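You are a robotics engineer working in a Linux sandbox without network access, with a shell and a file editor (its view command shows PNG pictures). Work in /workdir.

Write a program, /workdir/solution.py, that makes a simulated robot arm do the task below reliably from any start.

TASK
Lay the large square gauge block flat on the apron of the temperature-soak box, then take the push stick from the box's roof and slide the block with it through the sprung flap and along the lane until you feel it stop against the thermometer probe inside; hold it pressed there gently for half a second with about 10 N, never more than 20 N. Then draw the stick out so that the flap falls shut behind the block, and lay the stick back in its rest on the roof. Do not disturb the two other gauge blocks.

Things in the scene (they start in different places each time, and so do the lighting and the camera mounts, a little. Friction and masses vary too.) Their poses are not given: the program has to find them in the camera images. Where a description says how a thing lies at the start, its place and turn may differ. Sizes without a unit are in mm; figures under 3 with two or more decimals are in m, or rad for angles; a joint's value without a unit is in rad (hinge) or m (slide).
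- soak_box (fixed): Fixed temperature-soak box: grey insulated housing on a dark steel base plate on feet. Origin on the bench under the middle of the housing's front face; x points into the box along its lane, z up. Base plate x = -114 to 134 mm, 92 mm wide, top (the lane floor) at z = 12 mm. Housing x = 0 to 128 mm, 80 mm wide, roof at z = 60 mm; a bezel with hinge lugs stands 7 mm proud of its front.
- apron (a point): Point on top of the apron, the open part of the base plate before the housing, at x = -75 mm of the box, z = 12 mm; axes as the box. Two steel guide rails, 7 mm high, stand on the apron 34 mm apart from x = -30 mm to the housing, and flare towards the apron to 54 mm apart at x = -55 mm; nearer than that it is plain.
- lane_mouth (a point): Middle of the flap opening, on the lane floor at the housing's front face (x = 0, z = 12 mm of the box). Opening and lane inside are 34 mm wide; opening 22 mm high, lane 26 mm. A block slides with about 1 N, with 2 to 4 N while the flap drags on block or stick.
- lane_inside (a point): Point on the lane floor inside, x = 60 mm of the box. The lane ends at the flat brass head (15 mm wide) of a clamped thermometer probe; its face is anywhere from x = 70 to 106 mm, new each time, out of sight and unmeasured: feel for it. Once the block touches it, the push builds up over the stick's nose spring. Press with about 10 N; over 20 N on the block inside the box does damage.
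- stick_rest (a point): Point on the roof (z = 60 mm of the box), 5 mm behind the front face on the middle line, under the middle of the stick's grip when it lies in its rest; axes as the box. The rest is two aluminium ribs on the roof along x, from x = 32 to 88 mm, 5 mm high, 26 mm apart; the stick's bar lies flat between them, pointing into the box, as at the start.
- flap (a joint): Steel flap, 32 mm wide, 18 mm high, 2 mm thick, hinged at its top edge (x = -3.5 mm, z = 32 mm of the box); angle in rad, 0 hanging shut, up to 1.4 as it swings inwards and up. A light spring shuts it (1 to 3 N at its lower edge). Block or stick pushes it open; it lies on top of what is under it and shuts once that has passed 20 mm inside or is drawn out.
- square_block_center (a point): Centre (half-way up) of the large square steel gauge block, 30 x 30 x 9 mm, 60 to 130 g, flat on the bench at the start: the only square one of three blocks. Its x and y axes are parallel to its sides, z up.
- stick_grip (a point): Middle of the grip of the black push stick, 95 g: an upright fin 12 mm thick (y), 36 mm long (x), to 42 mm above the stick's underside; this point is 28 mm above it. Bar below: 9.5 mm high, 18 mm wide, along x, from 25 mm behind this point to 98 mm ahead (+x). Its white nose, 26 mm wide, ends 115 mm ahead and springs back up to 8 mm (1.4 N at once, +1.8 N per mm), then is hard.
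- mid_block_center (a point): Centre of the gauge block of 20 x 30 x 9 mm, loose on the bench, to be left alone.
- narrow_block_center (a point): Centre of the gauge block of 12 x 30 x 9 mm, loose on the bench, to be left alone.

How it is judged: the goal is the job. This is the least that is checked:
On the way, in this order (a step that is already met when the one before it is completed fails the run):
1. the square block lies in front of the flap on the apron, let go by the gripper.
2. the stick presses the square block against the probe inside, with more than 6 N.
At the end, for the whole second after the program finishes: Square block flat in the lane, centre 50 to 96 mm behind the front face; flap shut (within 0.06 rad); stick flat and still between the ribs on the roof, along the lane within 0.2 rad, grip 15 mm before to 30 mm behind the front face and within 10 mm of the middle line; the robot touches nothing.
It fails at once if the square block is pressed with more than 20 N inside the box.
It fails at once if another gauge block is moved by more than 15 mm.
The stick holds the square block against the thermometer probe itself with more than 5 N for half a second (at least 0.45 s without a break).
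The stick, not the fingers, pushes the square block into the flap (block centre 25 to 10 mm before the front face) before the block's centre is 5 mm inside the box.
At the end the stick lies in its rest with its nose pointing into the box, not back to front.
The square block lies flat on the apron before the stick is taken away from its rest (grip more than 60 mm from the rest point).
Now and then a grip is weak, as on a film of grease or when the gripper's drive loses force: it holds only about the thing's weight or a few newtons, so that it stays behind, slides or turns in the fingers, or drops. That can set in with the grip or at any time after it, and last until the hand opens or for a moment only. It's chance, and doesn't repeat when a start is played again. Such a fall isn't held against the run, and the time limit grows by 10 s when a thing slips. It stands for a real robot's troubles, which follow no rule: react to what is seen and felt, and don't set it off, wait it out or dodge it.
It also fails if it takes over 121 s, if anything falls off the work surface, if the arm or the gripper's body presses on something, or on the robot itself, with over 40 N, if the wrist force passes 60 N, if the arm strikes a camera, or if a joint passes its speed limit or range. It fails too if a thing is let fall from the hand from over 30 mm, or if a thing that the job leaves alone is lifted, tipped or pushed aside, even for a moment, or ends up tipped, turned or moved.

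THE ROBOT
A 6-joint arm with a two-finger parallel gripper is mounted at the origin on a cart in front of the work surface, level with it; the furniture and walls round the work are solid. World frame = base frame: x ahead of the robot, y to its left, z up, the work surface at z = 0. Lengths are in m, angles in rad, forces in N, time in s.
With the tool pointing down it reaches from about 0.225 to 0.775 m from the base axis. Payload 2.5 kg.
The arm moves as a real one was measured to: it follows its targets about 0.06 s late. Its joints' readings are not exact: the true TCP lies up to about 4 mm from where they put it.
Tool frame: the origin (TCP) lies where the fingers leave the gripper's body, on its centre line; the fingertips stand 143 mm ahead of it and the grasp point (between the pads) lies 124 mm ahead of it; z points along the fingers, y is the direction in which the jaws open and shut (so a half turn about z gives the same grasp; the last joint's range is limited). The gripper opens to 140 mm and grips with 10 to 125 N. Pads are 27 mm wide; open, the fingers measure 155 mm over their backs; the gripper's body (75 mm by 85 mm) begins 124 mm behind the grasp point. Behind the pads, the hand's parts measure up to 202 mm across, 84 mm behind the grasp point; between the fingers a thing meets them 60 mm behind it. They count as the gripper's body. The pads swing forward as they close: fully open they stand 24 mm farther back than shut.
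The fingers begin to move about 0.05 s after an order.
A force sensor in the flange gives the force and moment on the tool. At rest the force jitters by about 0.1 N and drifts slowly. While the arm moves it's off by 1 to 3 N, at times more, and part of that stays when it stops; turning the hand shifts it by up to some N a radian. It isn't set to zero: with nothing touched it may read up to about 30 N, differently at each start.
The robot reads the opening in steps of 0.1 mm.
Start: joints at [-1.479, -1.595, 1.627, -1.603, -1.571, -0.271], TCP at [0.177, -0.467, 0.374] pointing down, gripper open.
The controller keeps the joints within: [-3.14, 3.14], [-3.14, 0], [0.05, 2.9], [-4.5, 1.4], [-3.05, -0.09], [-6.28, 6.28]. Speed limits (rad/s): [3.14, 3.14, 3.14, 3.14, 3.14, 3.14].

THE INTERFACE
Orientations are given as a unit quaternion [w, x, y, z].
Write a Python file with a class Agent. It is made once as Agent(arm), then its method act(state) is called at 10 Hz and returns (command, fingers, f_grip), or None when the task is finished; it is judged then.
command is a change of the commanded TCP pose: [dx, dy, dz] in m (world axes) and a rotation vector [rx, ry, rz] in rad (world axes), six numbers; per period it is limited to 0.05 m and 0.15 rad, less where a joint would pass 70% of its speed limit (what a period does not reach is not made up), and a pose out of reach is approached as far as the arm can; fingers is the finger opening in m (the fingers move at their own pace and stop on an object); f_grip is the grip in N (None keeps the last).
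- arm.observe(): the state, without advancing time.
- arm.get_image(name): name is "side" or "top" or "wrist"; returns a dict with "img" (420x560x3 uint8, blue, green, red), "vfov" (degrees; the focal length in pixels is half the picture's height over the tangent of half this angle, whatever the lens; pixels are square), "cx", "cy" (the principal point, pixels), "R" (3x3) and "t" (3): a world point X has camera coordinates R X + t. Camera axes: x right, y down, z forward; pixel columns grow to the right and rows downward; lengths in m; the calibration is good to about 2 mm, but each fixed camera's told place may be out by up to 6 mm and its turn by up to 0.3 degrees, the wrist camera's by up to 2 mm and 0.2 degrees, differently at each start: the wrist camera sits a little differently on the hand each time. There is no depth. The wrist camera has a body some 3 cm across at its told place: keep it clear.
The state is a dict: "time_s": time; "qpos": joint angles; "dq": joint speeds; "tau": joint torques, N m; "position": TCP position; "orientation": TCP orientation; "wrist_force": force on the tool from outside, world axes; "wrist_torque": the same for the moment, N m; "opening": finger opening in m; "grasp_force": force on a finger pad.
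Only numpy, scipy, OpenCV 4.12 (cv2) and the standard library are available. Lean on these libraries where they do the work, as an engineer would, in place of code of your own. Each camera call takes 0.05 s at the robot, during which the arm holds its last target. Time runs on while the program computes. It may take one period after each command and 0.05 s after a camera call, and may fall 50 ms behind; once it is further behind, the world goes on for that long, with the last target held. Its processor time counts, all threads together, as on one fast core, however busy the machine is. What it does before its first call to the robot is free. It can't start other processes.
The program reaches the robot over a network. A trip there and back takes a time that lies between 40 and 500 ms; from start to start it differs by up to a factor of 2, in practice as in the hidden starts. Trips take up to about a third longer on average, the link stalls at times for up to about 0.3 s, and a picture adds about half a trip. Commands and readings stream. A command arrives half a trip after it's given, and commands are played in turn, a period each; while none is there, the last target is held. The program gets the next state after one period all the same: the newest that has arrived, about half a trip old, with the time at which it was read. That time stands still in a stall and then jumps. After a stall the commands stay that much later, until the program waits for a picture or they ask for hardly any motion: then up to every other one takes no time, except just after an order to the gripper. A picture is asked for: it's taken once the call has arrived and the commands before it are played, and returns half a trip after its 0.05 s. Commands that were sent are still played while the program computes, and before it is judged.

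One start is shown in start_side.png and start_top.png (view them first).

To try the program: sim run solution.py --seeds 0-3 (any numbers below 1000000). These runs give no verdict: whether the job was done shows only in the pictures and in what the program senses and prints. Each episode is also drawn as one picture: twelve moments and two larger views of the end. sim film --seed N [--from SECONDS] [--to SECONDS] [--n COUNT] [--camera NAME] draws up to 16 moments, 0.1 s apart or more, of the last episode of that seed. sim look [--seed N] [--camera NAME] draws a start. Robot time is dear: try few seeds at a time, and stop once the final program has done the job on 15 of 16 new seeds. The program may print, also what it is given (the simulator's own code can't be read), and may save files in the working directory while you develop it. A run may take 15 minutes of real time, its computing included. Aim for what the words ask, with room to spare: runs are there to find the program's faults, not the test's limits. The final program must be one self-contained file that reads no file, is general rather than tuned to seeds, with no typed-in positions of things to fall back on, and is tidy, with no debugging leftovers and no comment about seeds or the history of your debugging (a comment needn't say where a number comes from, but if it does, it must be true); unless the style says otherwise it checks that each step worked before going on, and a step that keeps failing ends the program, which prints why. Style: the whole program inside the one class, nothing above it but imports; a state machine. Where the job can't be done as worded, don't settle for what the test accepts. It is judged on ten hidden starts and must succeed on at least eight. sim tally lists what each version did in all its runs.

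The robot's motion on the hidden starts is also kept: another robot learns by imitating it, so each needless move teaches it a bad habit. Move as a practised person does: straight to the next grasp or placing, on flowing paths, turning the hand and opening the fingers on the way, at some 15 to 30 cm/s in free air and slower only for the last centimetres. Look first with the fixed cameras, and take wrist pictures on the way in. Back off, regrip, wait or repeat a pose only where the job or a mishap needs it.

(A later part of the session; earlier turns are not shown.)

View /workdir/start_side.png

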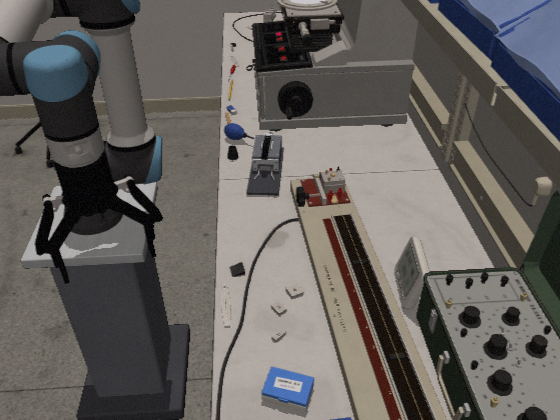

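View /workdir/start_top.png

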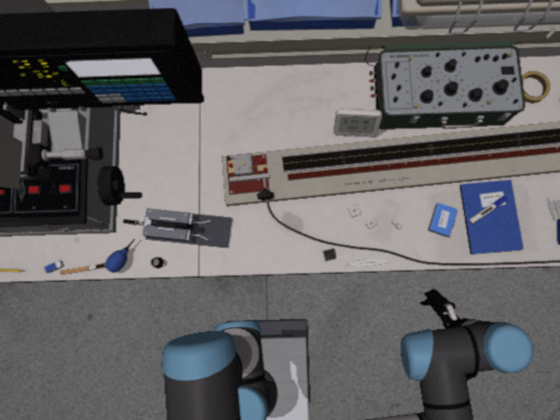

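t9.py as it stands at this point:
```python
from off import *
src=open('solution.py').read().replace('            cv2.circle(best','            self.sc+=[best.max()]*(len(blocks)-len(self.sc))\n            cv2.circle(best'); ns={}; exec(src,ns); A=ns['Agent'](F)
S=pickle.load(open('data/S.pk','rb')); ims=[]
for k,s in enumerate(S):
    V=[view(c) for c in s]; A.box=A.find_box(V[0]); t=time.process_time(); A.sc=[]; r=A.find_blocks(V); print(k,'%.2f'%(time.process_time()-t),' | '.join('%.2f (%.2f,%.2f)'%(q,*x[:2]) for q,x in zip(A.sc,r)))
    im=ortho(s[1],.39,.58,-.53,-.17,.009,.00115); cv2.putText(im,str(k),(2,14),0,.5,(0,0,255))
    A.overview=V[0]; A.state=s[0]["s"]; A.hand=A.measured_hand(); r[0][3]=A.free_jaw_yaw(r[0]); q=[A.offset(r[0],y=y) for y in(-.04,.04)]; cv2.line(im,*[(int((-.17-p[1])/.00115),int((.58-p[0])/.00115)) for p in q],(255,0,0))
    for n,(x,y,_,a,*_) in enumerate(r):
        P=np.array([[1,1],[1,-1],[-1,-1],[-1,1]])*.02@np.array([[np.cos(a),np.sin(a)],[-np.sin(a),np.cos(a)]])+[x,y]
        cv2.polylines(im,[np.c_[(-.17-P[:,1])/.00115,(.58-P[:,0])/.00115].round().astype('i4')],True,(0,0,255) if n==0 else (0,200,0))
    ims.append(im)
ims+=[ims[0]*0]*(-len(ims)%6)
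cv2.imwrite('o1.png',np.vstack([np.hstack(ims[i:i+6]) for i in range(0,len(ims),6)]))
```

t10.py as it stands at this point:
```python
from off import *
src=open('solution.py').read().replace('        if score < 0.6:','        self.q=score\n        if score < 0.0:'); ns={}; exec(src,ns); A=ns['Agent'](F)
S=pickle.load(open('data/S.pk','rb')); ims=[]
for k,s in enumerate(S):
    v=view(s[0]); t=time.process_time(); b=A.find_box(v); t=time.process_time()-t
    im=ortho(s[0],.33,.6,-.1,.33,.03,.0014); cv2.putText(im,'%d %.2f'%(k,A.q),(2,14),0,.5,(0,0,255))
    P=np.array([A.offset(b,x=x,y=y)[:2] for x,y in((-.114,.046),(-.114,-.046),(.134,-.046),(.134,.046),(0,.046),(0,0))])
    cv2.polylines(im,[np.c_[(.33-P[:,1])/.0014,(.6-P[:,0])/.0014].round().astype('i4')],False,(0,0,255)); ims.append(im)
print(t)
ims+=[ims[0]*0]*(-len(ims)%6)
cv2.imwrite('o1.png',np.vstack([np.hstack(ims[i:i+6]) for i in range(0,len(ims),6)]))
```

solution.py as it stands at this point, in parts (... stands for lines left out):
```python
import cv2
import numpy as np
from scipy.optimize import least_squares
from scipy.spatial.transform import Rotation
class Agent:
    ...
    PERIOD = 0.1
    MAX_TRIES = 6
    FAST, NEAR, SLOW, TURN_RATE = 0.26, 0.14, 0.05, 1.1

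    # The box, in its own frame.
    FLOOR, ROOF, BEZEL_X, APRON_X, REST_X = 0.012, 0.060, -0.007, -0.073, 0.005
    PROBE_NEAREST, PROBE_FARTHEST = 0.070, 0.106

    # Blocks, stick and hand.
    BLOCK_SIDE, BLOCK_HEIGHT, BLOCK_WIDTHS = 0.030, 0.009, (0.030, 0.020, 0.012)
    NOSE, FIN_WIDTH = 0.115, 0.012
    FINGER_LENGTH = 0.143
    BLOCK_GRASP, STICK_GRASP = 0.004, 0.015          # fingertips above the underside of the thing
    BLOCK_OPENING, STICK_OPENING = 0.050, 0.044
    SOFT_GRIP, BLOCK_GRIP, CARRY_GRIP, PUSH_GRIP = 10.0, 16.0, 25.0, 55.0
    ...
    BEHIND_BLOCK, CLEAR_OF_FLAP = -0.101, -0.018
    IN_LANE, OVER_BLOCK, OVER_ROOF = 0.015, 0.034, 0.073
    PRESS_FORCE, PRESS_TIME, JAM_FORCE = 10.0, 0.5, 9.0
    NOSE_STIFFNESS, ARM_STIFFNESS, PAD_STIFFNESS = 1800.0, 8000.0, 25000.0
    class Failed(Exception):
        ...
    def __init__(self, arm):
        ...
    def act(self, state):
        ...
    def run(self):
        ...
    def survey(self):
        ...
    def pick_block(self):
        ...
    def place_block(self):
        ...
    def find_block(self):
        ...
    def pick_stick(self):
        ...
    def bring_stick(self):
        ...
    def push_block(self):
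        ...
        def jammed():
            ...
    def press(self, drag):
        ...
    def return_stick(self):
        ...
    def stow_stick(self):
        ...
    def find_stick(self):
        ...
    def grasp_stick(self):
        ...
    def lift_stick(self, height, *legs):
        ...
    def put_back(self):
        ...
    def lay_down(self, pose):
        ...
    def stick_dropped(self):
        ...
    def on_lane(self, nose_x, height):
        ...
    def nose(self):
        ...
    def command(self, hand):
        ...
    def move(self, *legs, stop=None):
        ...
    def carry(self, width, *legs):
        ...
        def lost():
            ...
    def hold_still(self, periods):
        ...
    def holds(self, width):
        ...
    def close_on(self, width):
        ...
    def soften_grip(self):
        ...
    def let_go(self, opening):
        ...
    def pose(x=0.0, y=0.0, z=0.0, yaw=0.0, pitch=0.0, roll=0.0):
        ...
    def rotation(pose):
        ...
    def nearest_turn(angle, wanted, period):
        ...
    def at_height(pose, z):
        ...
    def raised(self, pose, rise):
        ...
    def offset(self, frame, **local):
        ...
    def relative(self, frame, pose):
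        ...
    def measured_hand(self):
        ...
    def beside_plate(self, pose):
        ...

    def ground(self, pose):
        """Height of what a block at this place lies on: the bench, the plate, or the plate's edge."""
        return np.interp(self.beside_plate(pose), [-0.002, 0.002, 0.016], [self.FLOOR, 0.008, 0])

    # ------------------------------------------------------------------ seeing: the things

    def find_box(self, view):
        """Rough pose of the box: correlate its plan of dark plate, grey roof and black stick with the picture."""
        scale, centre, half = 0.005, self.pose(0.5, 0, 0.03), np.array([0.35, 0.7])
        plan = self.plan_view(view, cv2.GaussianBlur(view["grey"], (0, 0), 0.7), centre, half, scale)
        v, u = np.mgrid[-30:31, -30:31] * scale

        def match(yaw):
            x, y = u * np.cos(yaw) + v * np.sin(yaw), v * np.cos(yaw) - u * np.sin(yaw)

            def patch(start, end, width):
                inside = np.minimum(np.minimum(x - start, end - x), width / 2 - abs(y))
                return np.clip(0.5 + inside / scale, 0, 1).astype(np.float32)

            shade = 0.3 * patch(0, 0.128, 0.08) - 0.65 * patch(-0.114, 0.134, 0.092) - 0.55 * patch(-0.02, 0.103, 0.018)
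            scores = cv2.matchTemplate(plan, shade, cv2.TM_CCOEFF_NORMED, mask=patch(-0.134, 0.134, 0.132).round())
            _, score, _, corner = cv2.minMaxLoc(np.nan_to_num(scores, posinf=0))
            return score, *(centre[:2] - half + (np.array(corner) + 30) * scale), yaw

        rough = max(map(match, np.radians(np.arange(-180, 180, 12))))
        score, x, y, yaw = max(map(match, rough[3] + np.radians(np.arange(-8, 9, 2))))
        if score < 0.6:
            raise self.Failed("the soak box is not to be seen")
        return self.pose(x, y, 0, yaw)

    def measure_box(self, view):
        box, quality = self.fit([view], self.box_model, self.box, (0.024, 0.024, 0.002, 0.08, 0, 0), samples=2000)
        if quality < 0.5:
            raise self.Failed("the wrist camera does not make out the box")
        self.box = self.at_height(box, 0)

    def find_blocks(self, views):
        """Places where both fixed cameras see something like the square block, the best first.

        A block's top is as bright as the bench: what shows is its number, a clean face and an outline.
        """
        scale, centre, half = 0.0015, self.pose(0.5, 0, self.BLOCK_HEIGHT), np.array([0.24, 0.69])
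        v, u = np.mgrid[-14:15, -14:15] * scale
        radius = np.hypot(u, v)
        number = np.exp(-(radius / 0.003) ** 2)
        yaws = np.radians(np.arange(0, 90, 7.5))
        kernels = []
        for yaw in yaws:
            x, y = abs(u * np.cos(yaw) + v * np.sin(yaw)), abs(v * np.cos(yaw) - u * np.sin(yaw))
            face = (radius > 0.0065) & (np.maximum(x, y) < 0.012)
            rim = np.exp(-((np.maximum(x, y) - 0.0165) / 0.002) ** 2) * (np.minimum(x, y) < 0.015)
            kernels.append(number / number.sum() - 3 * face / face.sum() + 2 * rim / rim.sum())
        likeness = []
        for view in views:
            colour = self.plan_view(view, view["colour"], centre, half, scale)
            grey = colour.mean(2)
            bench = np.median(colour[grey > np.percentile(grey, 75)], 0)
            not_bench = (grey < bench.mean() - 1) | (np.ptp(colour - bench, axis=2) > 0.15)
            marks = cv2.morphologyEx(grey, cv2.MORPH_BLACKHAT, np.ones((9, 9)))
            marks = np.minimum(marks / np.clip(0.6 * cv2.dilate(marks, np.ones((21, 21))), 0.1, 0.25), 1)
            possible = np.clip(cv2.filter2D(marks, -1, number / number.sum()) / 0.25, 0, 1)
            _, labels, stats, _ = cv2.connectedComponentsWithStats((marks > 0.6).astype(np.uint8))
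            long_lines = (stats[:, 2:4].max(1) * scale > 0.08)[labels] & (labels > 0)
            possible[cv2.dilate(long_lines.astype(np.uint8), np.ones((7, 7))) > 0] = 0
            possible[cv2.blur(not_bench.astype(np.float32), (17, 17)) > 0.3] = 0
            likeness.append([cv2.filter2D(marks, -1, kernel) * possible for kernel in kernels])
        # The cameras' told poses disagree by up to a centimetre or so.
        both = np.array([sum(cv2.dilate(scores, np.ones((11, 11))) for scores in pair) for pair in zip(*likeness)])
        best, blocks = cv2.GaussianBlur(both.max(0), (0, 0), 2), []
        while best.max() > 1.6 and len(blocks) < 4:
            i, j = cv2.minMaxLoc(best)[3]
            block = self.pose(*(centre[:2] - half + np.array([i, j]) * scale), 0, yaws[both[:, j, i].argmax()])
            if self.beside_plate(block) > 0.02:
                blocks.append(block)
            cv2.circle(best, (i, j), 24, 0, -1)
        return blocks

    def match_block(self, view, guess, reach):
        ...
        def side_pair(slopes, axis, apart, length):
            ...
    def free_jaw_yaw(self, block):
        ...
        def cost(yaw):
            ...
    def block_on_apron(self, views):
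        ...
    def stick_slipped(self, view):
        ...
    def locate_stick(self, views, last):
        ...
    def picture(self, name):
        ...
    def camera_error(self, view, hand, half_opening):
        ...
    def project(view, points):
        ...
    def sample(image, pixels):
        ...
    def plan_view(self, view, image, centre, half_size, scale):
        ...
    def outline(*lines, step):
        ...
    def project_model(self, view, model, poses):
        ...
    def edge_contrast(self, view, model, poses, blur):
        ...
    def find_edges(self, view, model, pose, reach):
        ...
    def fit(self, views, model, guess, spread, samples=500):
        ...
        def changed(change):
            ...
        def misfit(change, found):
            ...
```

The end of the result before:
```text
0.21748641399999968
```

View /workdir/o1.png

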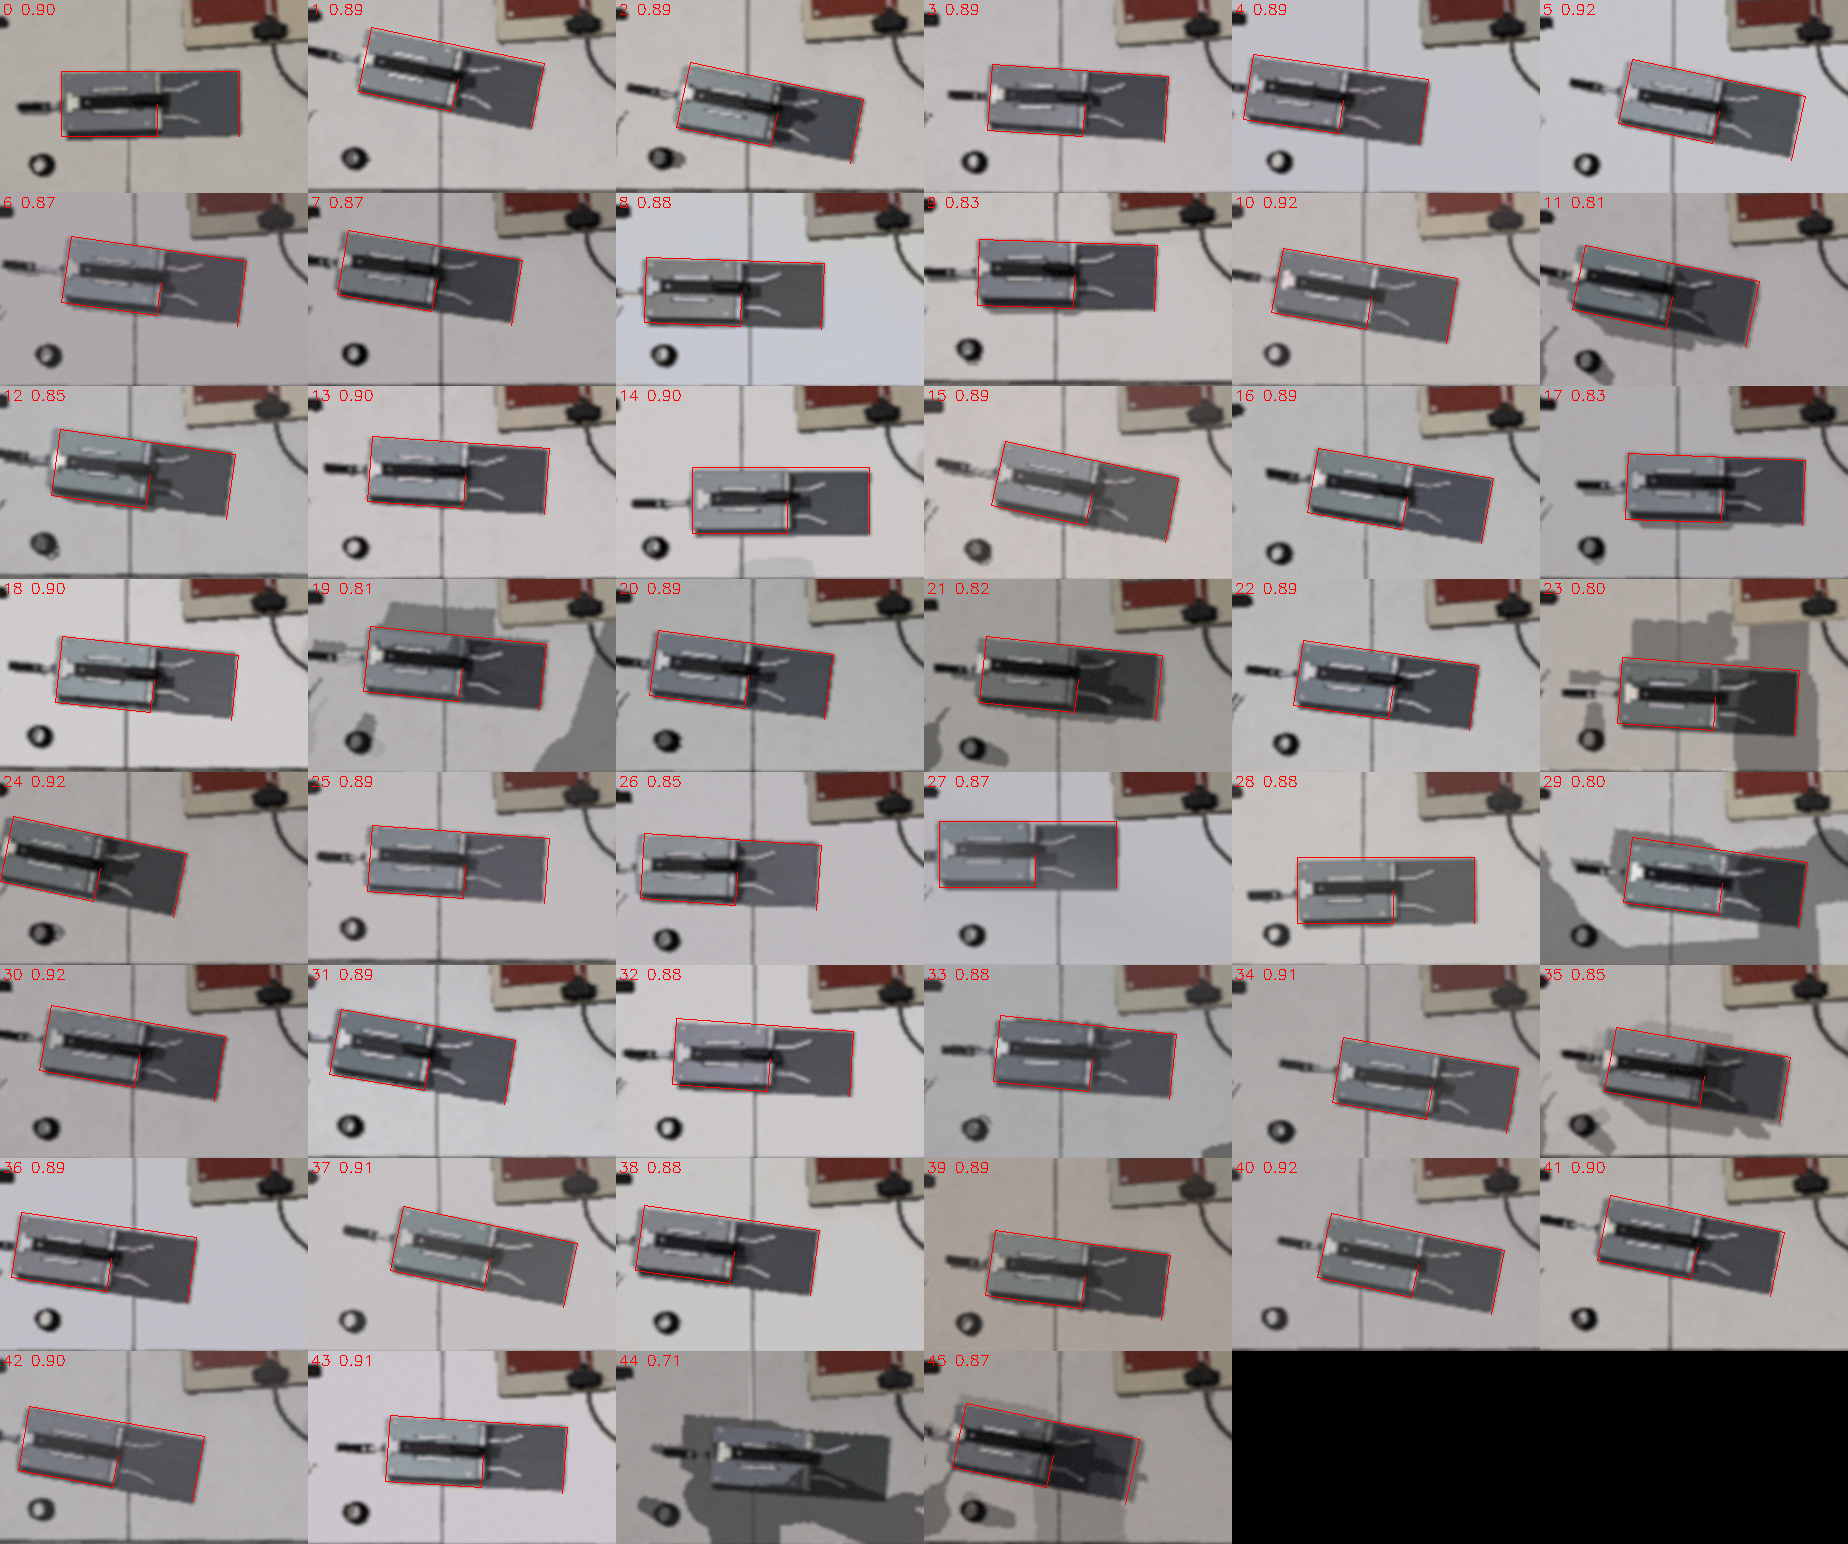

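```bash
cd /workdir; python3 - <<'E'
s=open('solution.py').read()
a=s.index('    def find_box'); b=s.index('    def measure_box')
s=s[:a]+'''    def find_box(self, view):
        """Rough pose of the box: correlate a drawing of it with the top picture, high-passed against shadows."""
        scale, centre, half = 0.004, self.pose(0.5, 0, self.ROOF), np.array([0.36, 0.7])
        v, u = np.mgrid[-40:41, -40:41] * scale
        eye = -view["R"].T @ view["t"]

        def high_pass(image):
            return np.tanh((cv2.GaussianBlur(image, (0, 0), 0.6) - cv2.GaussianBlur(image, (0, 0), 3)) / 0.3)

        def match(yaw, lean):
            def inside(start, end, y_from, y_to, z):
                a, b = u - lean[0] * (self.ROOF - z), v - lean[1] * (self.ROOF - z)
                x, y = a * np.cos(yaw) + b * np.sin(yaw), abs(b * np.cos(yaw) - a * np.sin(yaw))
                return np.clip(0.5 + np.min([x - start, end - x, y - y_from, y_to - y], 0) / scale, 0, 1)

            drawing = np.zeros_like(u)
            for shade, part in self.BOX_DRAWING:
                drawing += (shade - drawing) * inside(*np.array(part) / 1000)
            mask = inside(-0.13, 0.134, -1, 0.06, self.FLOOR).round()
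            scores = cv2.matchTemplate(plan, np.float32(high_pass(drawing) * mask), cv2.TM_CCOEFF_NORMED)
            _, score, _, corner = cv2.minMaxLoc(scores)
            return score, *(centre[:2] - half + (np.array(corner) + 40) * scale), yaw

        plan = high_pass(self.plan_view(view, view["colour"].mean(2), centre, half, scale))
        _, x, y, yaw = max(match(yaw, (0, 0)) for yaw in np.radians(np.arange(-180, 180, 6)))
        lean = (eye[:2] - [x, y]) / eye[2]
        score, x, y, yaw = max(match(yaw + turn, lean) for turn in np.radians(np.arange(-4.5, 5, 1.5)))
        if score < 0.4:
            raise self.Failed("the soak box is not to be seen")
        return self.pose(x, y, 0, yaw)

'''+s[b:]
s=s.replace('''    # Blocks, stick and hand.''','''    # Seen from above: log brightness against the bench, then x from and to, |y| from and to, z, in mm.
    BOX_DRAWING = ((-0.9, (-114, 134, -50, 46, 12)),       # plate
                   (-0.2, (-30, 0, 17, 21, 19)),           # rails
                   (-0.3, (-55, -30, 22, 26, 19)),
                   (-0.4, (0, 128, -50, 40, 60)),          # roof
                   (-0.1, (-7, 0, -50, 40, 48)),           # bezel
                   (-0.1, (32, 88, 13, 17, 65)),           # ribs
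                   (-1.5, (-20, 103, -50, 9, 70)),         # stick
                   (0.1, (103, 120, -50, 11, 70)))         # its nose

    # Blocks, stick and hand.''')
s=s.replace('''            kernels.append(number / number.sum() - 3 * face / face.sum() + 2 * rim / rim.sum())''','''            kernels.append(sum(weight * part / part.sum()
                               for weight, part in ((1, number), (-3, face), (2, rim), (-1.5, surround))))''')
s=s.replace("np.mgrid[-14:15, -14:15]","np.mgrid[-25:26, -25:26]").replace("        number = np.exp(-(radius / 0.003) ** 2)\n","        number, surround = np.exp(-(radius / 0.003) ** 2), abs(radius - 0.033) < 0.004\n")
s=s.replace("np.ones((11, 11))) for scores","np.ones((13, 13))) for scores").replace("best.max() > 1.6","best.max() > 1.4")
open('solution.py','w').write(s)
E
sed -i "s/score < 0.6:/score < 0.4:/" t10.py
sed -i "s/ns={}; exec/src=src.replace('            _, score, _, corner = cv2.minMaxLoc(scores)','            _, score, _, corner = cv2.minMaxLoc(scores); self.al.append((score,yaw,*corner))'); ns={}; exec/; s/t=time.process_time(); b=/A.al=[]; t=time.process_time(); b=/; s/'%d %.2f'%(k,A.q)/'%d %.2f %.2f %.2f'%(k,A.q,max(A.al[:60])[0],max(a[0] for a in A.al if abs(a[1]-b[3])>.5))/" t10.py; python3 t10.py; cp o1.png o2.png; python3 t9.py | cut -c1-70
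```

View /workdir/o2.png

```text
0.09782406699999946
0 0.46 2.98 (0.48,-0.32) | 1.42 (0.50,-0.44)
1 0.43 2.62 (0.51,-0.31) | 1.97 (0.47,-0.46) | 1.82 (0.38,0.57) | 1.46
2 0.47 2.90 (0.50,-0.32) | 2.27 (0.51,-0.24) | 1.53 (0.38,0.24) | 1.46
3 0.46 2.90 (0.49,-0.39) | 1.68 (0.48,-0.31) | 1.54 (0.37,-0.24) | 1.4
4 0.43 3.12 (0.49,-0.46) | 1.59 (0.48,-0.33) | 1.57 (0.37,0.55) | 1.41
5 0.43 2.65 (0.50,-0.25) | 1.59 (0.50,-0.49) | 1.51 (0.32,-0.67) | 1.5
6 0.46 3.01 (0.50,-0.35) | 1.48 (0.37,-0.23) | 1.46 (0.53,-0.43) | 1.4
7 0.45 3.02 (0.49,-0.28) | 1.75 (0.49,-0.44) | 1.61 (0.36,0.57) | 1.42
8 0.45 3.00 (0.46,-0.39) | 1.91 (0.40,-0.25) | 1.63 (0.33,-0.60) | 1.5
9 0.44 2.63 (0.52,-0.21) | 1.83 (0.40,-0.25) | 1.51 (0.50,-0.32)
10 0.45 2.66 (0.45,-0.43) | 1.78 (0.50,-0.36) | 1.61 (0.37,-0.23) | 1.
11 0.42 2.87 (0.47,-0.33) | 2.26 (0.50,-0.46) | 1.46 (0.39,-0.25) | 1.
12 0.45 2.35 (0.50,-0.35) | 1.70 (0.45,-0.47) | 1.55 (0.35,-0.36) | 1.
13 0.43 2.84 (0.52,-0.37) | 1.95 (0.50,-0.30) | 1.51 (0.69,0.08) | 1.4
14 0.44 2.89 (0.51,-0.30) | 1.79 (0.52,-0.37) | 1.55 (0.37,0.58) | 1.4
15 0.46 2.88 (0.47,-0.48) | 2.10 (0.49,-0.29) | 1.59 (0.56,-0.04) | 1.
16 0.44 2.66 (0.47,-0.44) | 1.78 (0.50,-0.30) | 1.52 (0.37,0.55) | 1.4
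17 0.43 2.93 (0.52,-0.37) | 1.92 (0.44,-0.40) | 1.49 (0.36,-0.24) | 1.
18 0.43 1.97 (0.54,-0.30) | 1.56 (0.50,-0.44) | 1.46 (0.33,-0.61)
19 0.44 2.85 (0.53,-0.47) | 1.50 (0.37,-0.24) | 1.49 (0.51,-0.24) | 1.
20 0.43 2.89 (0.52,-0.26) | 1.54 (0.52,-0.43) | 1.52 (0.37,0.56) | 1.5
21 0.46 3.00 (0.46,-0.44) | 1.64 (0.39,-0.27) | 1.56 (0.48,-0.27)
22 0.46 2.76 (0.48,-0.48) | 1.74 (0.49,-0.24) | 1.67 (0.37,0.55) | 1.4
23 0.44 3.10 (0.47,-0.39) | 2.08 (0.54,-0.34) | 1.46 (0.38,0.55)
24 0.44 3.16 (0.50,-0.36) | 1.63 (0.50,-0.27)
25 0.47 2.56 (0.54,-0.27) | 1.62 (0.47,-0.37) | 1.46 (0.38,0.56) | 1.4
26 0.47 3.04 (0.48,-0.49) | 1.80 (0.50,-0.31) | 1.56 (0.36,-0.23) | 1.
27 0.47 2.77 (0.50,-0.37) | 1.76 (0.40,-0.25) | 1.66 (0.50,-0.23) | 1.
28 0.48 2.74 (0.46,-0.36) | 1.51 (0.37,0.57) | 1.47 (0.54,-0.37) | 1.4
29 0.48 2.67 (0.48,-0.26) | 1.68 (0.38,0.55) | 1.52 (0.38,-0.29) | 1.4
30 0.47 2.90 (0.50,-0.33) | 1.48 (0.52,-0.48)
31 0.46 2.52 (0.54,-0.25) | 1.52 (0.38,0.57) | 1.50 (0.48,-0.49) | 1.4
32 0.45 3.03 (0.51,-0.40) | 1.91 (0.50,-0.47) | 1.42 (0.36,-0.24)
33 0.48 2.61 (0.52,-0.42) | 1.81 (0.46,-0.36) | 1.55 (0.56,-0.03) | 1.
34 0.47 2.75 (0.47,-0.32) | 1.63 (0.48,-0.51)
35 0.43 2.96 (0.48,-0.39) | 2.52 (0.48,-0.31) | 1.46 (0.39,0.57)
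36 0.46 3.10 (0.49,-0.46) | 1.58 (0.48,-0.33) | 1.56 (0.37,0.55)
37 0.46 1.91 (0.50,-0.41) | 1.91 (0.54,-0.30) | 1.54 (0.39,0.56)
38 0.44 2.85 (0.52,-0.39) | 1.82 (0.39,-0.15) | 1.44 (0.69,0.07) | 1.4
39 0.46 2.74 (0.49,-0.34) | 1.51 (0.52,-0.23) | 1.49 (0.32,-0.58)
40 0.46 2.91 (0.51,-0.45) | 1.76 (0.51,-0.26) | 1.50 (0.38,0.56)
41 0.44 2.79 (0.48,-0.34) | 1.54 (0.38,0.57) | 1.47 (0.37,-0.23) | 1.4
42 0.45 2.74 (0.51,-0.46) | 1.69 (0.48,-0.38) | 1.41 (0.33,-0.57)
43 0.46 2.93 (0.51,-0.25) | 1.92 (0.40,-0.25) | 1.49 (0.37,0.57) | 1.4
44 0.45 2.46 (0.48,-0.33) | 1.56 (0.43,0.36) | 1.49 (0.33,-0.59) | 1.4
45 0.46 2.87 (0.53,-0.37) | 1.86 (0.37,0.53) | 1.83 (0.45,-0.39) | 1.5
```

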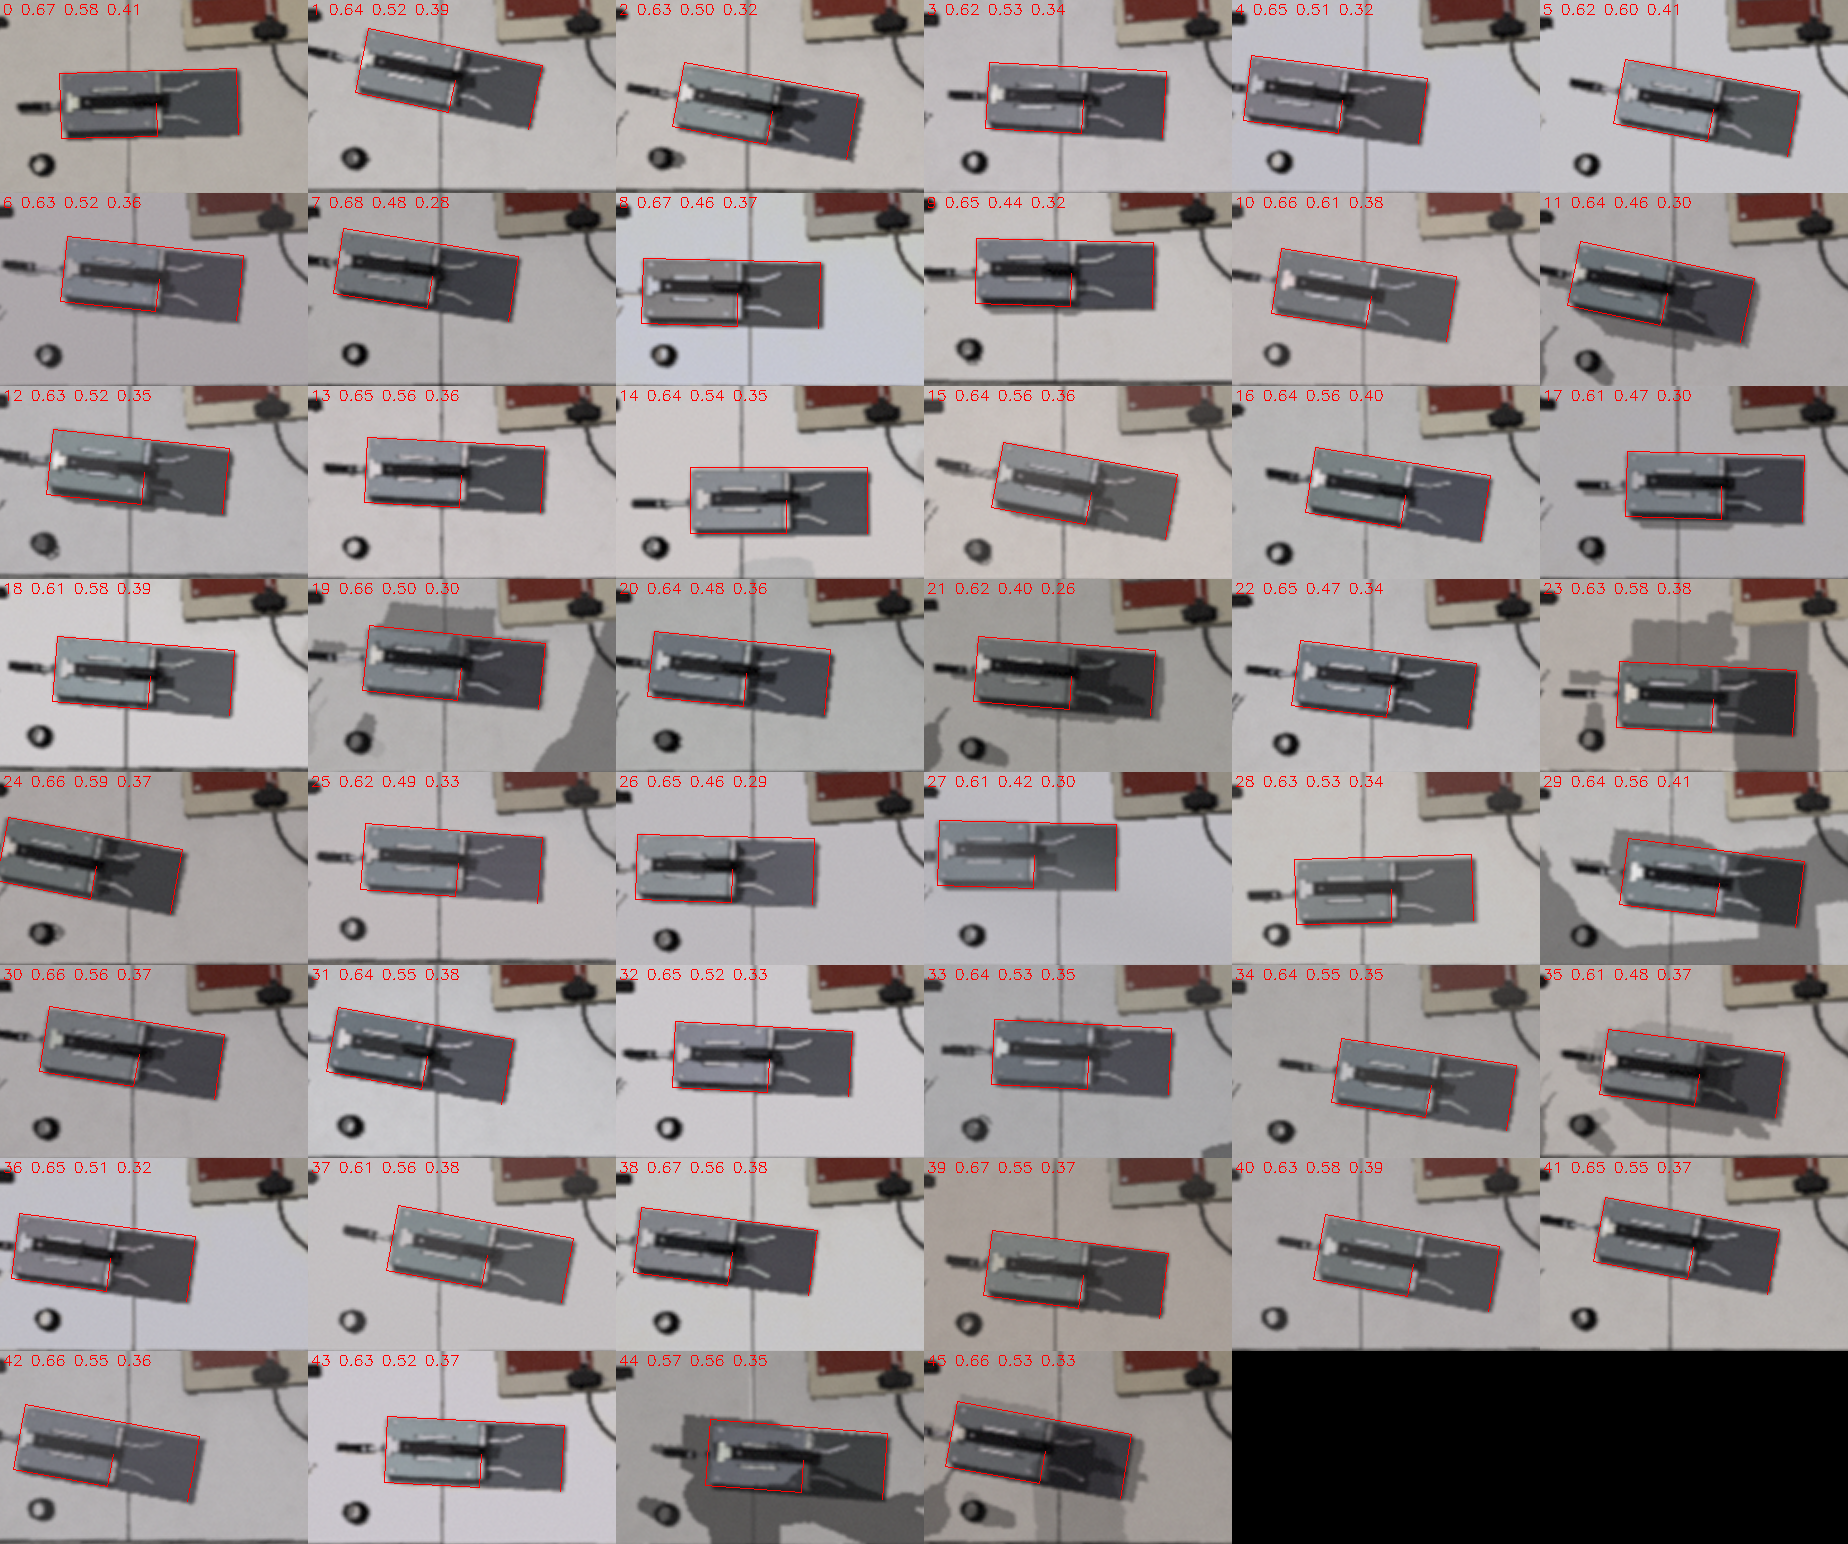

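```bash
cd /workdir; python3 - <<'E'
s=open('solution.py').read()
def R(a,b):
    global s
    assert s.count(a)==1,(s.count(a),a)
    s=s.replace(a,b)
a=s.index("            _, labels, stats, _ = cv2.conn"); b=s.index("            possible[cv2.blur(not_bench")
s=s[:a]+s[b:]
R('''            marks = np.minimum(marks / np''','''            thick = cv2.dilate(marks, np.ones((3, 3)))
            long_lines = np.max([cv2.morphologyEx(thick, cv2.MORPH_OPEN, line) for line in lines], 0)
            marks = np.maximum(marks - 1.5 * long_lines, 0)
            marks = np.minimum(marks / np''')
R('''        likeness = []
''','''        lines = [np.uint8((abs(u * np.sin(a) - v * np.cos(a)) < scale / 2) & (radius < 0.033))
                 for a in np.radians(np.arange(0, 180, 10))]
        likeness = []
''')
R('''        _, x, y, yaw = max(match(yaw, (0, 0)) for yaw in np.radians(np.arange(-180, 180, 6)))
        lean = (eye[:2] - [x, y]) / eye[2]
        score, x, y, yaw = max(match(yaw + turn, lean) for turn in np.radians(np.arange(-4.5, 5, 1.5)))
''','''        x, y, yaw = *eye[:2], 0
        for turns in (np.arange(-180, 180, 6), np.arange(-180, 180, 5), np.arange(-3, 4, 1.5)):
            lean = (eye[:2] - [x, y]) / eye[2]
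            score, x, y, yaw = max(match(yaw + turn, lean) for turn in np.radians(turns))
''')
open('solution.py','w').write(s)
E
python3 t10.py; python3 t9.py | cut -c1-70
```

```text
0.2077769699999994
0 0.55 3.07 (0.48,-0.32) | 1.59 (0.50,-0.44) | 1.47 (0.53,-0.39) | 1.4
1 0.53 2.82 (0.51,-0.31) | 2.18 (0.47,-0.46) | 1.84 (0.38,0.57) | 1.68
2 0.55 3.02 (0.50,-0.32) | 2.38 (0.51,-0.24) | 1.54 (0.51,-0.48) | 1.4
3 0.53 3.00 (0.49,-0.39) | 1.75 (0.48,-0.31) | 1.57 (0.37,-0.24) | 1.5
4 0.51 3.26 (0.49,-0.46) | 1.67 (0.48,-0.33) | 1.56 (0.36,0.57) | 1.45
5 0.51 2.81 (0.50,-0.25) | 1.77 (0.50,-0.49) | 1.55 (0.59,-0.33) | 1.5
6 0.53 3.15 (0.50,-0.35) | 1.60 (0.52,-0.43) | 1.58 (0.38,0.56) | 1.48
7 0.52 3.11 (0.49,-0.28) | 1.89 (0.49,-0.44) | 1.74 (0.36,0.57) | 1.49
8 0.49 3.09 (0.46,-0.39) | 1.67 (0.53,-0.28) | 1.55 (0.37,0.56) | 1.52
9 0.49 2.70 (0.52,-0.21) | 1.63 (0.50,-0.32) | 1.59 (0.38,-0.22) | 1.5
10 0.49 2.83 (0.45,-0.43) | 1.88 (0.50,-0.36) | 1.60 (0.37,-0.23) | 1.
11 0.53 3.01 (0.47,-0.33) | 2.41 (0.50,-0.46) | 1.48 (0.37,0.56) | 1.4
12 0.52 2.48 (0.50,-0.35) | 1.87 (0.45,-0.47) | 1.58 (0.35,-0.36) | 1.
13 0.51 2.96 (0.52,-0.37) | 2.10 (0.50,-0.30) | 1.59 (0.60,-0.37) | 1.
14 0.54 2.99 (0.51,-0.30) | 1.96 (0.52,-0.37) | 1.54 (0.37,0.58) | 1.4
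15 0.57 3.04 (0.47,-0.48) | 2.27 (0.49,-0.29) | 1.82 (0.56,-0.04) | 1.
16 0.51 2.78 (0.47,-0.44) | 1.91 (0.50,-0.30) | 1.63 (0.59,-0.31) | 1.
17 0.50 3.09 (0.52,-0.37) | 2.00 (0.44,-0.40) | 1.55 (0.38,0.55) | 1.4
18 0.50 2.45 (0.54,-0.30) | 1.73 (0.50,-0.44) | 1.46 (0.36,-0.39) | 1.
19 0.56 2.94 (0.53,-0.48) | 1.81 (0.51,-0.24) | 1.52 (0.38,0.55) | 1.4
20 0.56 3.05 (0.52,-0.26) | 1.76 (0.37,0.56) | 1.74 (0.52,-0.43) | 1.5
21 0.56 3.07 (0.46,-0.44) | 1.73 (0.48,-0.27) | 1.58 (0.38,0.55) | 1.4
22 0.56 2.95 (0.48,-0.48) | 1.84 (0.49,-0.24) | 1.54 (0.36,0.56) | 1.4
23 0.57 3.22 (0.47,-0.39) | 2.40 (0.54,-0.34) | 1.52 (0.74,0.04)
24 0.53 3.29 (0.50,-0.36) | 1.74 (0.50,-0.27) | 1.42 (0.60,-0.33) | 1.
25 0.52 3.26 (0.54,-0.27) | 1.73 (0.47,-0.37) | 1.58 (0.60,-0.33) | 1.
26 0.55 3.15 (0.48,-0.49) | 1.92 (0.50,-0.31) | 1.60 (0.73,0.50) | 1.5
27 0.56 2.91 (0.50,-0.37) | 1.78 (0.50,-0.23) | 1.52 (0.60,-0.33) | 1.
28 0.50 2.87 (0.46,-0.36) | 1.96 (0.54,-0.37) | 1.66 (0.37,0.57) | 1.4
29 0.51 2.82 (0.48,-0.26) | 1.77 (0.38,-0.29) | 1.55 (0.59,-0.32) | 1.
30 0.52 3.07 (0.50,-0.33) | 1.69 (0.52,-0.48) | 1.57 (0.37,0.57) | 1.4
31 0.53 3.10 (0.54,-0.25) | 1.69 (0.37,0.57) | 1.65 (0.48,-0.49) | 1.5
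32 0.50 3.13 (0.51,-0.40) | 2.11 (0.50,-0.47) | 1.63 (0.59,-0.33) | 1.
33 0.52 2.69 (0.52,-0.42) | 1.94 (0.46,-0.36) | 1.52 (0.56,-0.03) | 1.
34 0.56 2.93 (0.47,-0.32) | 1.82 (0.48,-0.50) | 1.44 (0.38,0.55)
35 0.53 2.98 (0.48,-0.39) | 2.71 (0.48,-0.31) | 1.57 (0.39,0.57) | 1.5
36 0.52 3.26 (0.49,-0.46) | 1.67 (0.48,-0.33) | 1.62 (0.36,0.57) | 1.4
37 0.50 2.54 (0.54,-0.30) | 2.09 (0.50,-0.41) | 1.77 (0.38,0.56) | 1.5
38 0.55 2.93 (0.52,-0.39) | 1.92 (0.39,-0.15) | 1.70 (0.60,-0.33) | 1.
39 0.54 2.83 (0.49,-0.34) | 2.00 (0.52,-0.23) | 1.54 (0.38,0.55) | 1.4
40 0.54 3.03 (0.51,-0.45) | 1.93 (0.51,-0.26) | 1.57 (0.70,0.09) | 1.4
41 0.54 2.88 (0.48,-0.34) | 1.62 (0.49,-0.24) | 1.52 (0.60,-0.36) | 1.
42 0.54 2.86 (0.51,-0.46) | 1.88 (0.48,-0.38) | 1.57 (0.60,-0.33) | 1.
43 0.54 3.10 (0.51,-0.25) | 1.64 (0.37,0.57) | 1.55 (0.45,-0.47) | 1.4
44 0.52 2.58 (0.48,-0.33) | 1.75 (0.44,0.36) | 1.74 (0.35,-0.22) | 1.4
45 0.55 2.88 (0.53,-0.37) | 1.97 (0.45,-0.39) | 1.62 (0.38,0.56) | 1.5
```

```bash
cd /workdir; sed -i 's/best.max() > 1.4/best.max() > 1.9/' solution.py
cat > inj.sh <<'E'
# usage: inj.sh tag seed state 'condition on x,z (hand in box frame, mm)' opening_mm ticks
cat > /tmp/inj_$1.py <<F
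_cmd=Base.command; _note=Agent.note; _act=Agent.act
def note(s,*a):
    if len(a)==1 and not a[0].startswith(' '): s.cur=a[0]
    _note(s,*a)
def command(s,h):
    c,f,g=_cmd(s,h); n=getattr(s,'inj',None)
    if n is None and s.cur=='$3' and f<0.0125:
        x,_,z=s.relative(s.box,h)[:3]*1e3
        if $4: n=$6; s.note('  INJECT',round(x),round(z))
    if n:
        n-=1
        if f>0.035 or ($6>10 and s.real==0): n=0
        else: f=$5/1000
        s.inj=n
    return c,f,g
def grease(s,st):
    s.real=st['grasp_force']
    return dict(st,grasp_force=25.0) if getattr(s,'inj',0) and st['opening']<.013 else st
_obs=Spy.observe
Spy.observe=lambda s: grease(s.o,_obs(s))
Agent.note=note; Agent.command=command; Agent.act=lambda s,st:_act(s,grease(s,st))
F
python3 mkdev.py /tmp/inj_$1.py; cp dev.py dev_$1.py; (echo "== $*"; sim run dev_$1.py --seeds $2) > /tmp/out_$1.txt 2>&1 &
E
cat > batch1.sh <<'E'
. inj.sh a 20 place_block 'z>5' 33 5
. inj.sh b 24 place_block 'x>-260' 33 3
. inj.sh c 25 place_block 'x>-135' 33 3
. inj.sh d 26 bring_stick 'True' 11.97 999
wait; cat /tmp/out_[a-d].txt
E
bash batch1.sh
```

```text
== a 20 place_block z>5 33 5
seed 20: ran (32.76 s, 1.52 s of it while the program computed)
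  peaks (forces smoothed over 0.04 s; joint_speed as a share of its limit): {'wrist_N': 10.3, 'joint_speed': 0.28}
  printed:
    run_1799223086.6164.pkl
    0.0 survey
    0.8 pick_block
    4.8   fit fingers -1.2 0.5 0.0  0.000 0.000 q=1.00 (0.01s)
    4.8   match 0.72 0.50 0.56
    6.4 place_block
    6.5   INJECT -384 8
    The block slipped out of the fingers.
    7.6 find_block
    9.0   match 0.68 0.67 0.67
    9.0 pick_block
    10.4   match 0.69 0.52 0.57
    12.0 place_block
    14.1   fit box 4.8 -0.9 1.2  -0.000 0.000 q=0.90 (0.09s)
    15.1 pick_stick
    16.6   fit block -0.4 0.5 0.0  0.056 0.000 q=1.00 (0.01s)
    16.6   fit stick_front -5.5 -1.7 0.0  0.007 0.000 q=0.83 (0.02s)
    18.1   fit stick_front 0.0 -0.4 0.0  -0.001 -0.001 q=1.00 (0.02s)
    18.1 bring_stick
    19.0   fit stick_front -0.0 -0.0 0.0  0.000 0.005 q=0.97 (0.02s)
    20.9   fit stick_front -0.0 -0.0 0.0  0.000 0.001 q=1.00 (0.02s)
    20.9   fit block -4.3 -1.5 0.0  0.055 0.000 q=0.63 (0.02s)
    20.9 push_block
    Pressed with 9.9 N, the nose 58 mm inside the box.
    26.4 return_stick
    28.7   fit stick_front -0.2 -0.1 0.0  0.001 -0.008 q=0.96 (0.02s)
    28.7 stow_stick
    31.4   fit stick_front -0.1 -0.1 0.0  -0.001 0.000 q=0.96 (0.02s)
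    Done: the block was pressed against the probe and the stick is back in its rest.
seed 20 drawn, picture: /workdir/pics/film_55_20.png
1 run
== b 24 place_block x>-260 33 3
seed 24: stopped at 12.72 s: the force at the wrist passed 60 N (12.72 s, 1.39 s of it while the program computed)
  peaks (forces smoothed over 0.04 s; joint_speed as a share of its limit): {'wrist_N': 63.12, 'joint_speed': 0.27}
  printed:
    run_1799223086.8448.pkl
    0.0 survey
    0.9 pick_block
    4.1   fit fingers 0.8 2.1 -0.0  0.000 0.000 q=1.00 (0.01s)
    4.1   match 0.91 0.67 0.74
    5.7 place_block
    7.1   INJECT -250 34
    The block slipped out of the fingers.
    8.0 find_block
    9.5   match 0.78 0.60 0.71
    9.5 pick_block
    11.0   match 0.86 0.66 0.70
    The grip on the block failed.
    12.6 pick_block
seed 24 drawn, picture: /workdir/pics/film_56_24.png
1 run
== c 25 place_block x>-135 33 3
seed 25: stopped at 12.47 s: the force at the wrist passed 60 N (12.47 s, 1.44 s of it while the program computed)
  peaks (forces smoothed over 0.04 s; joint_speed as a share of its limit): {'wrist_N': 66.89, 'joint_speed': 0.22}
  printed:
    run_1799223086.8809.pkl
    0.0 survey
    0.9 pick_block
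    3.8   fit fingers -2.1 1.8 -0.0  0.000 0.000 q=1.00 (0.01s)
    3.8   match 0.92 0.69 0.72
    5.4 place_block
    7.7   INJECT -127 34
    8.6   fit box 6.0 -9.2 1.1  -0.011 0.000 q=0.99 (0.10s)
    The block slipped out of the fingers.
    8.8 find_block
    9.9   match 0.90 0.70 0.79
    9.9 pick_block
    11.3   match 0.95 0.69 0.70
seed 25 drawn, picture: /workdir/pics/film_57_25.png
1 run
== d 26 bring_stick True 11.97 999
seed 26: ran (34.01 s, 1.0 s of it while the program computed)
  peaks (forces smoothed over 0.04 s; joint_speed as a share of its limit): {'wrist_N': 12.45, 'joint_speed': 0.24}
  printed:
    run_1799223086.8304.pkl
    0.0 survey
    1.0 pick_block
    4.1   fit fingers -2.9 1.1 -0.0  0.000 0.000 q=1.00 (0.01s)
    4.1   match 0.85 0.61 0.67
    5.8 place_block
    8.2   fit box -3.4 -9.1 1.3  0.007 0.000 q=0.94 (0.11s)
    9.2 pick_stick
    10.8   fit block -1.0 0.8 0.0  0.000 0.000 q=1.00 (0.01s)
    10.8   fit stick_front -0.6 1.5 0.0  0.003 0.000 q=1.00 (0.02s)
    12.4   fit stick_front -0.1 -0.5 0.0  -0.000 -0.017 q=1.00 (0.02s)
    12.4 bring_stick
    12.4   INJECT 4 75
    13.5   fit stick_front -4.0 0.1 0.1  -0.003 0.123 q=1.00 (0.01s)
    The stick has slipped in the fingers.
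    14.3 pick_stick
    15.3   fit block -1.2 1.0 0.0  -0.001 0.000 q=1.00 (0.01s)
    15.3   fit stick_front -1.0 -0.2 0.0  -0.000 0.000 q=0.96 (0.02s)
    16.9   fit stick_front -0.1 -0.5 0.0  -0.003 -0.016 q=1.00 (0.02s)
    16.9 bring_stick
    17.9   fit stick_front -0.1 -0.0 0.0  -0.000 -0.006 q=1.00 (0.02s)
    20.0   fit stick_front -0.0 -0.0 0.0  0.002 0.001 q=1.00 (0.02s)
    20.0   fit block 0.0 -1.6 0.0  0.000 0.000 q=1.00 (0.01s)
    20.0 push_block
    Pressed with 9.2 N, the nose 75 mm inside the box.
    27.2 return_stick
    29.8   fit stick_front -2.8 -0.2 0.0  0.004 -0.001 q=0.98 (0.02s)
    29.8 stow_stick
    32.6   fit stick_front -1.8 -0.6 0.0  -0.001 0.000 q=0.90 (0.02s)
    Done: the block was pressed against the probe and the stick is back in its rest.
seed 26 drawn, picture: /workdir/pics/film_58_26.png
1 run
```

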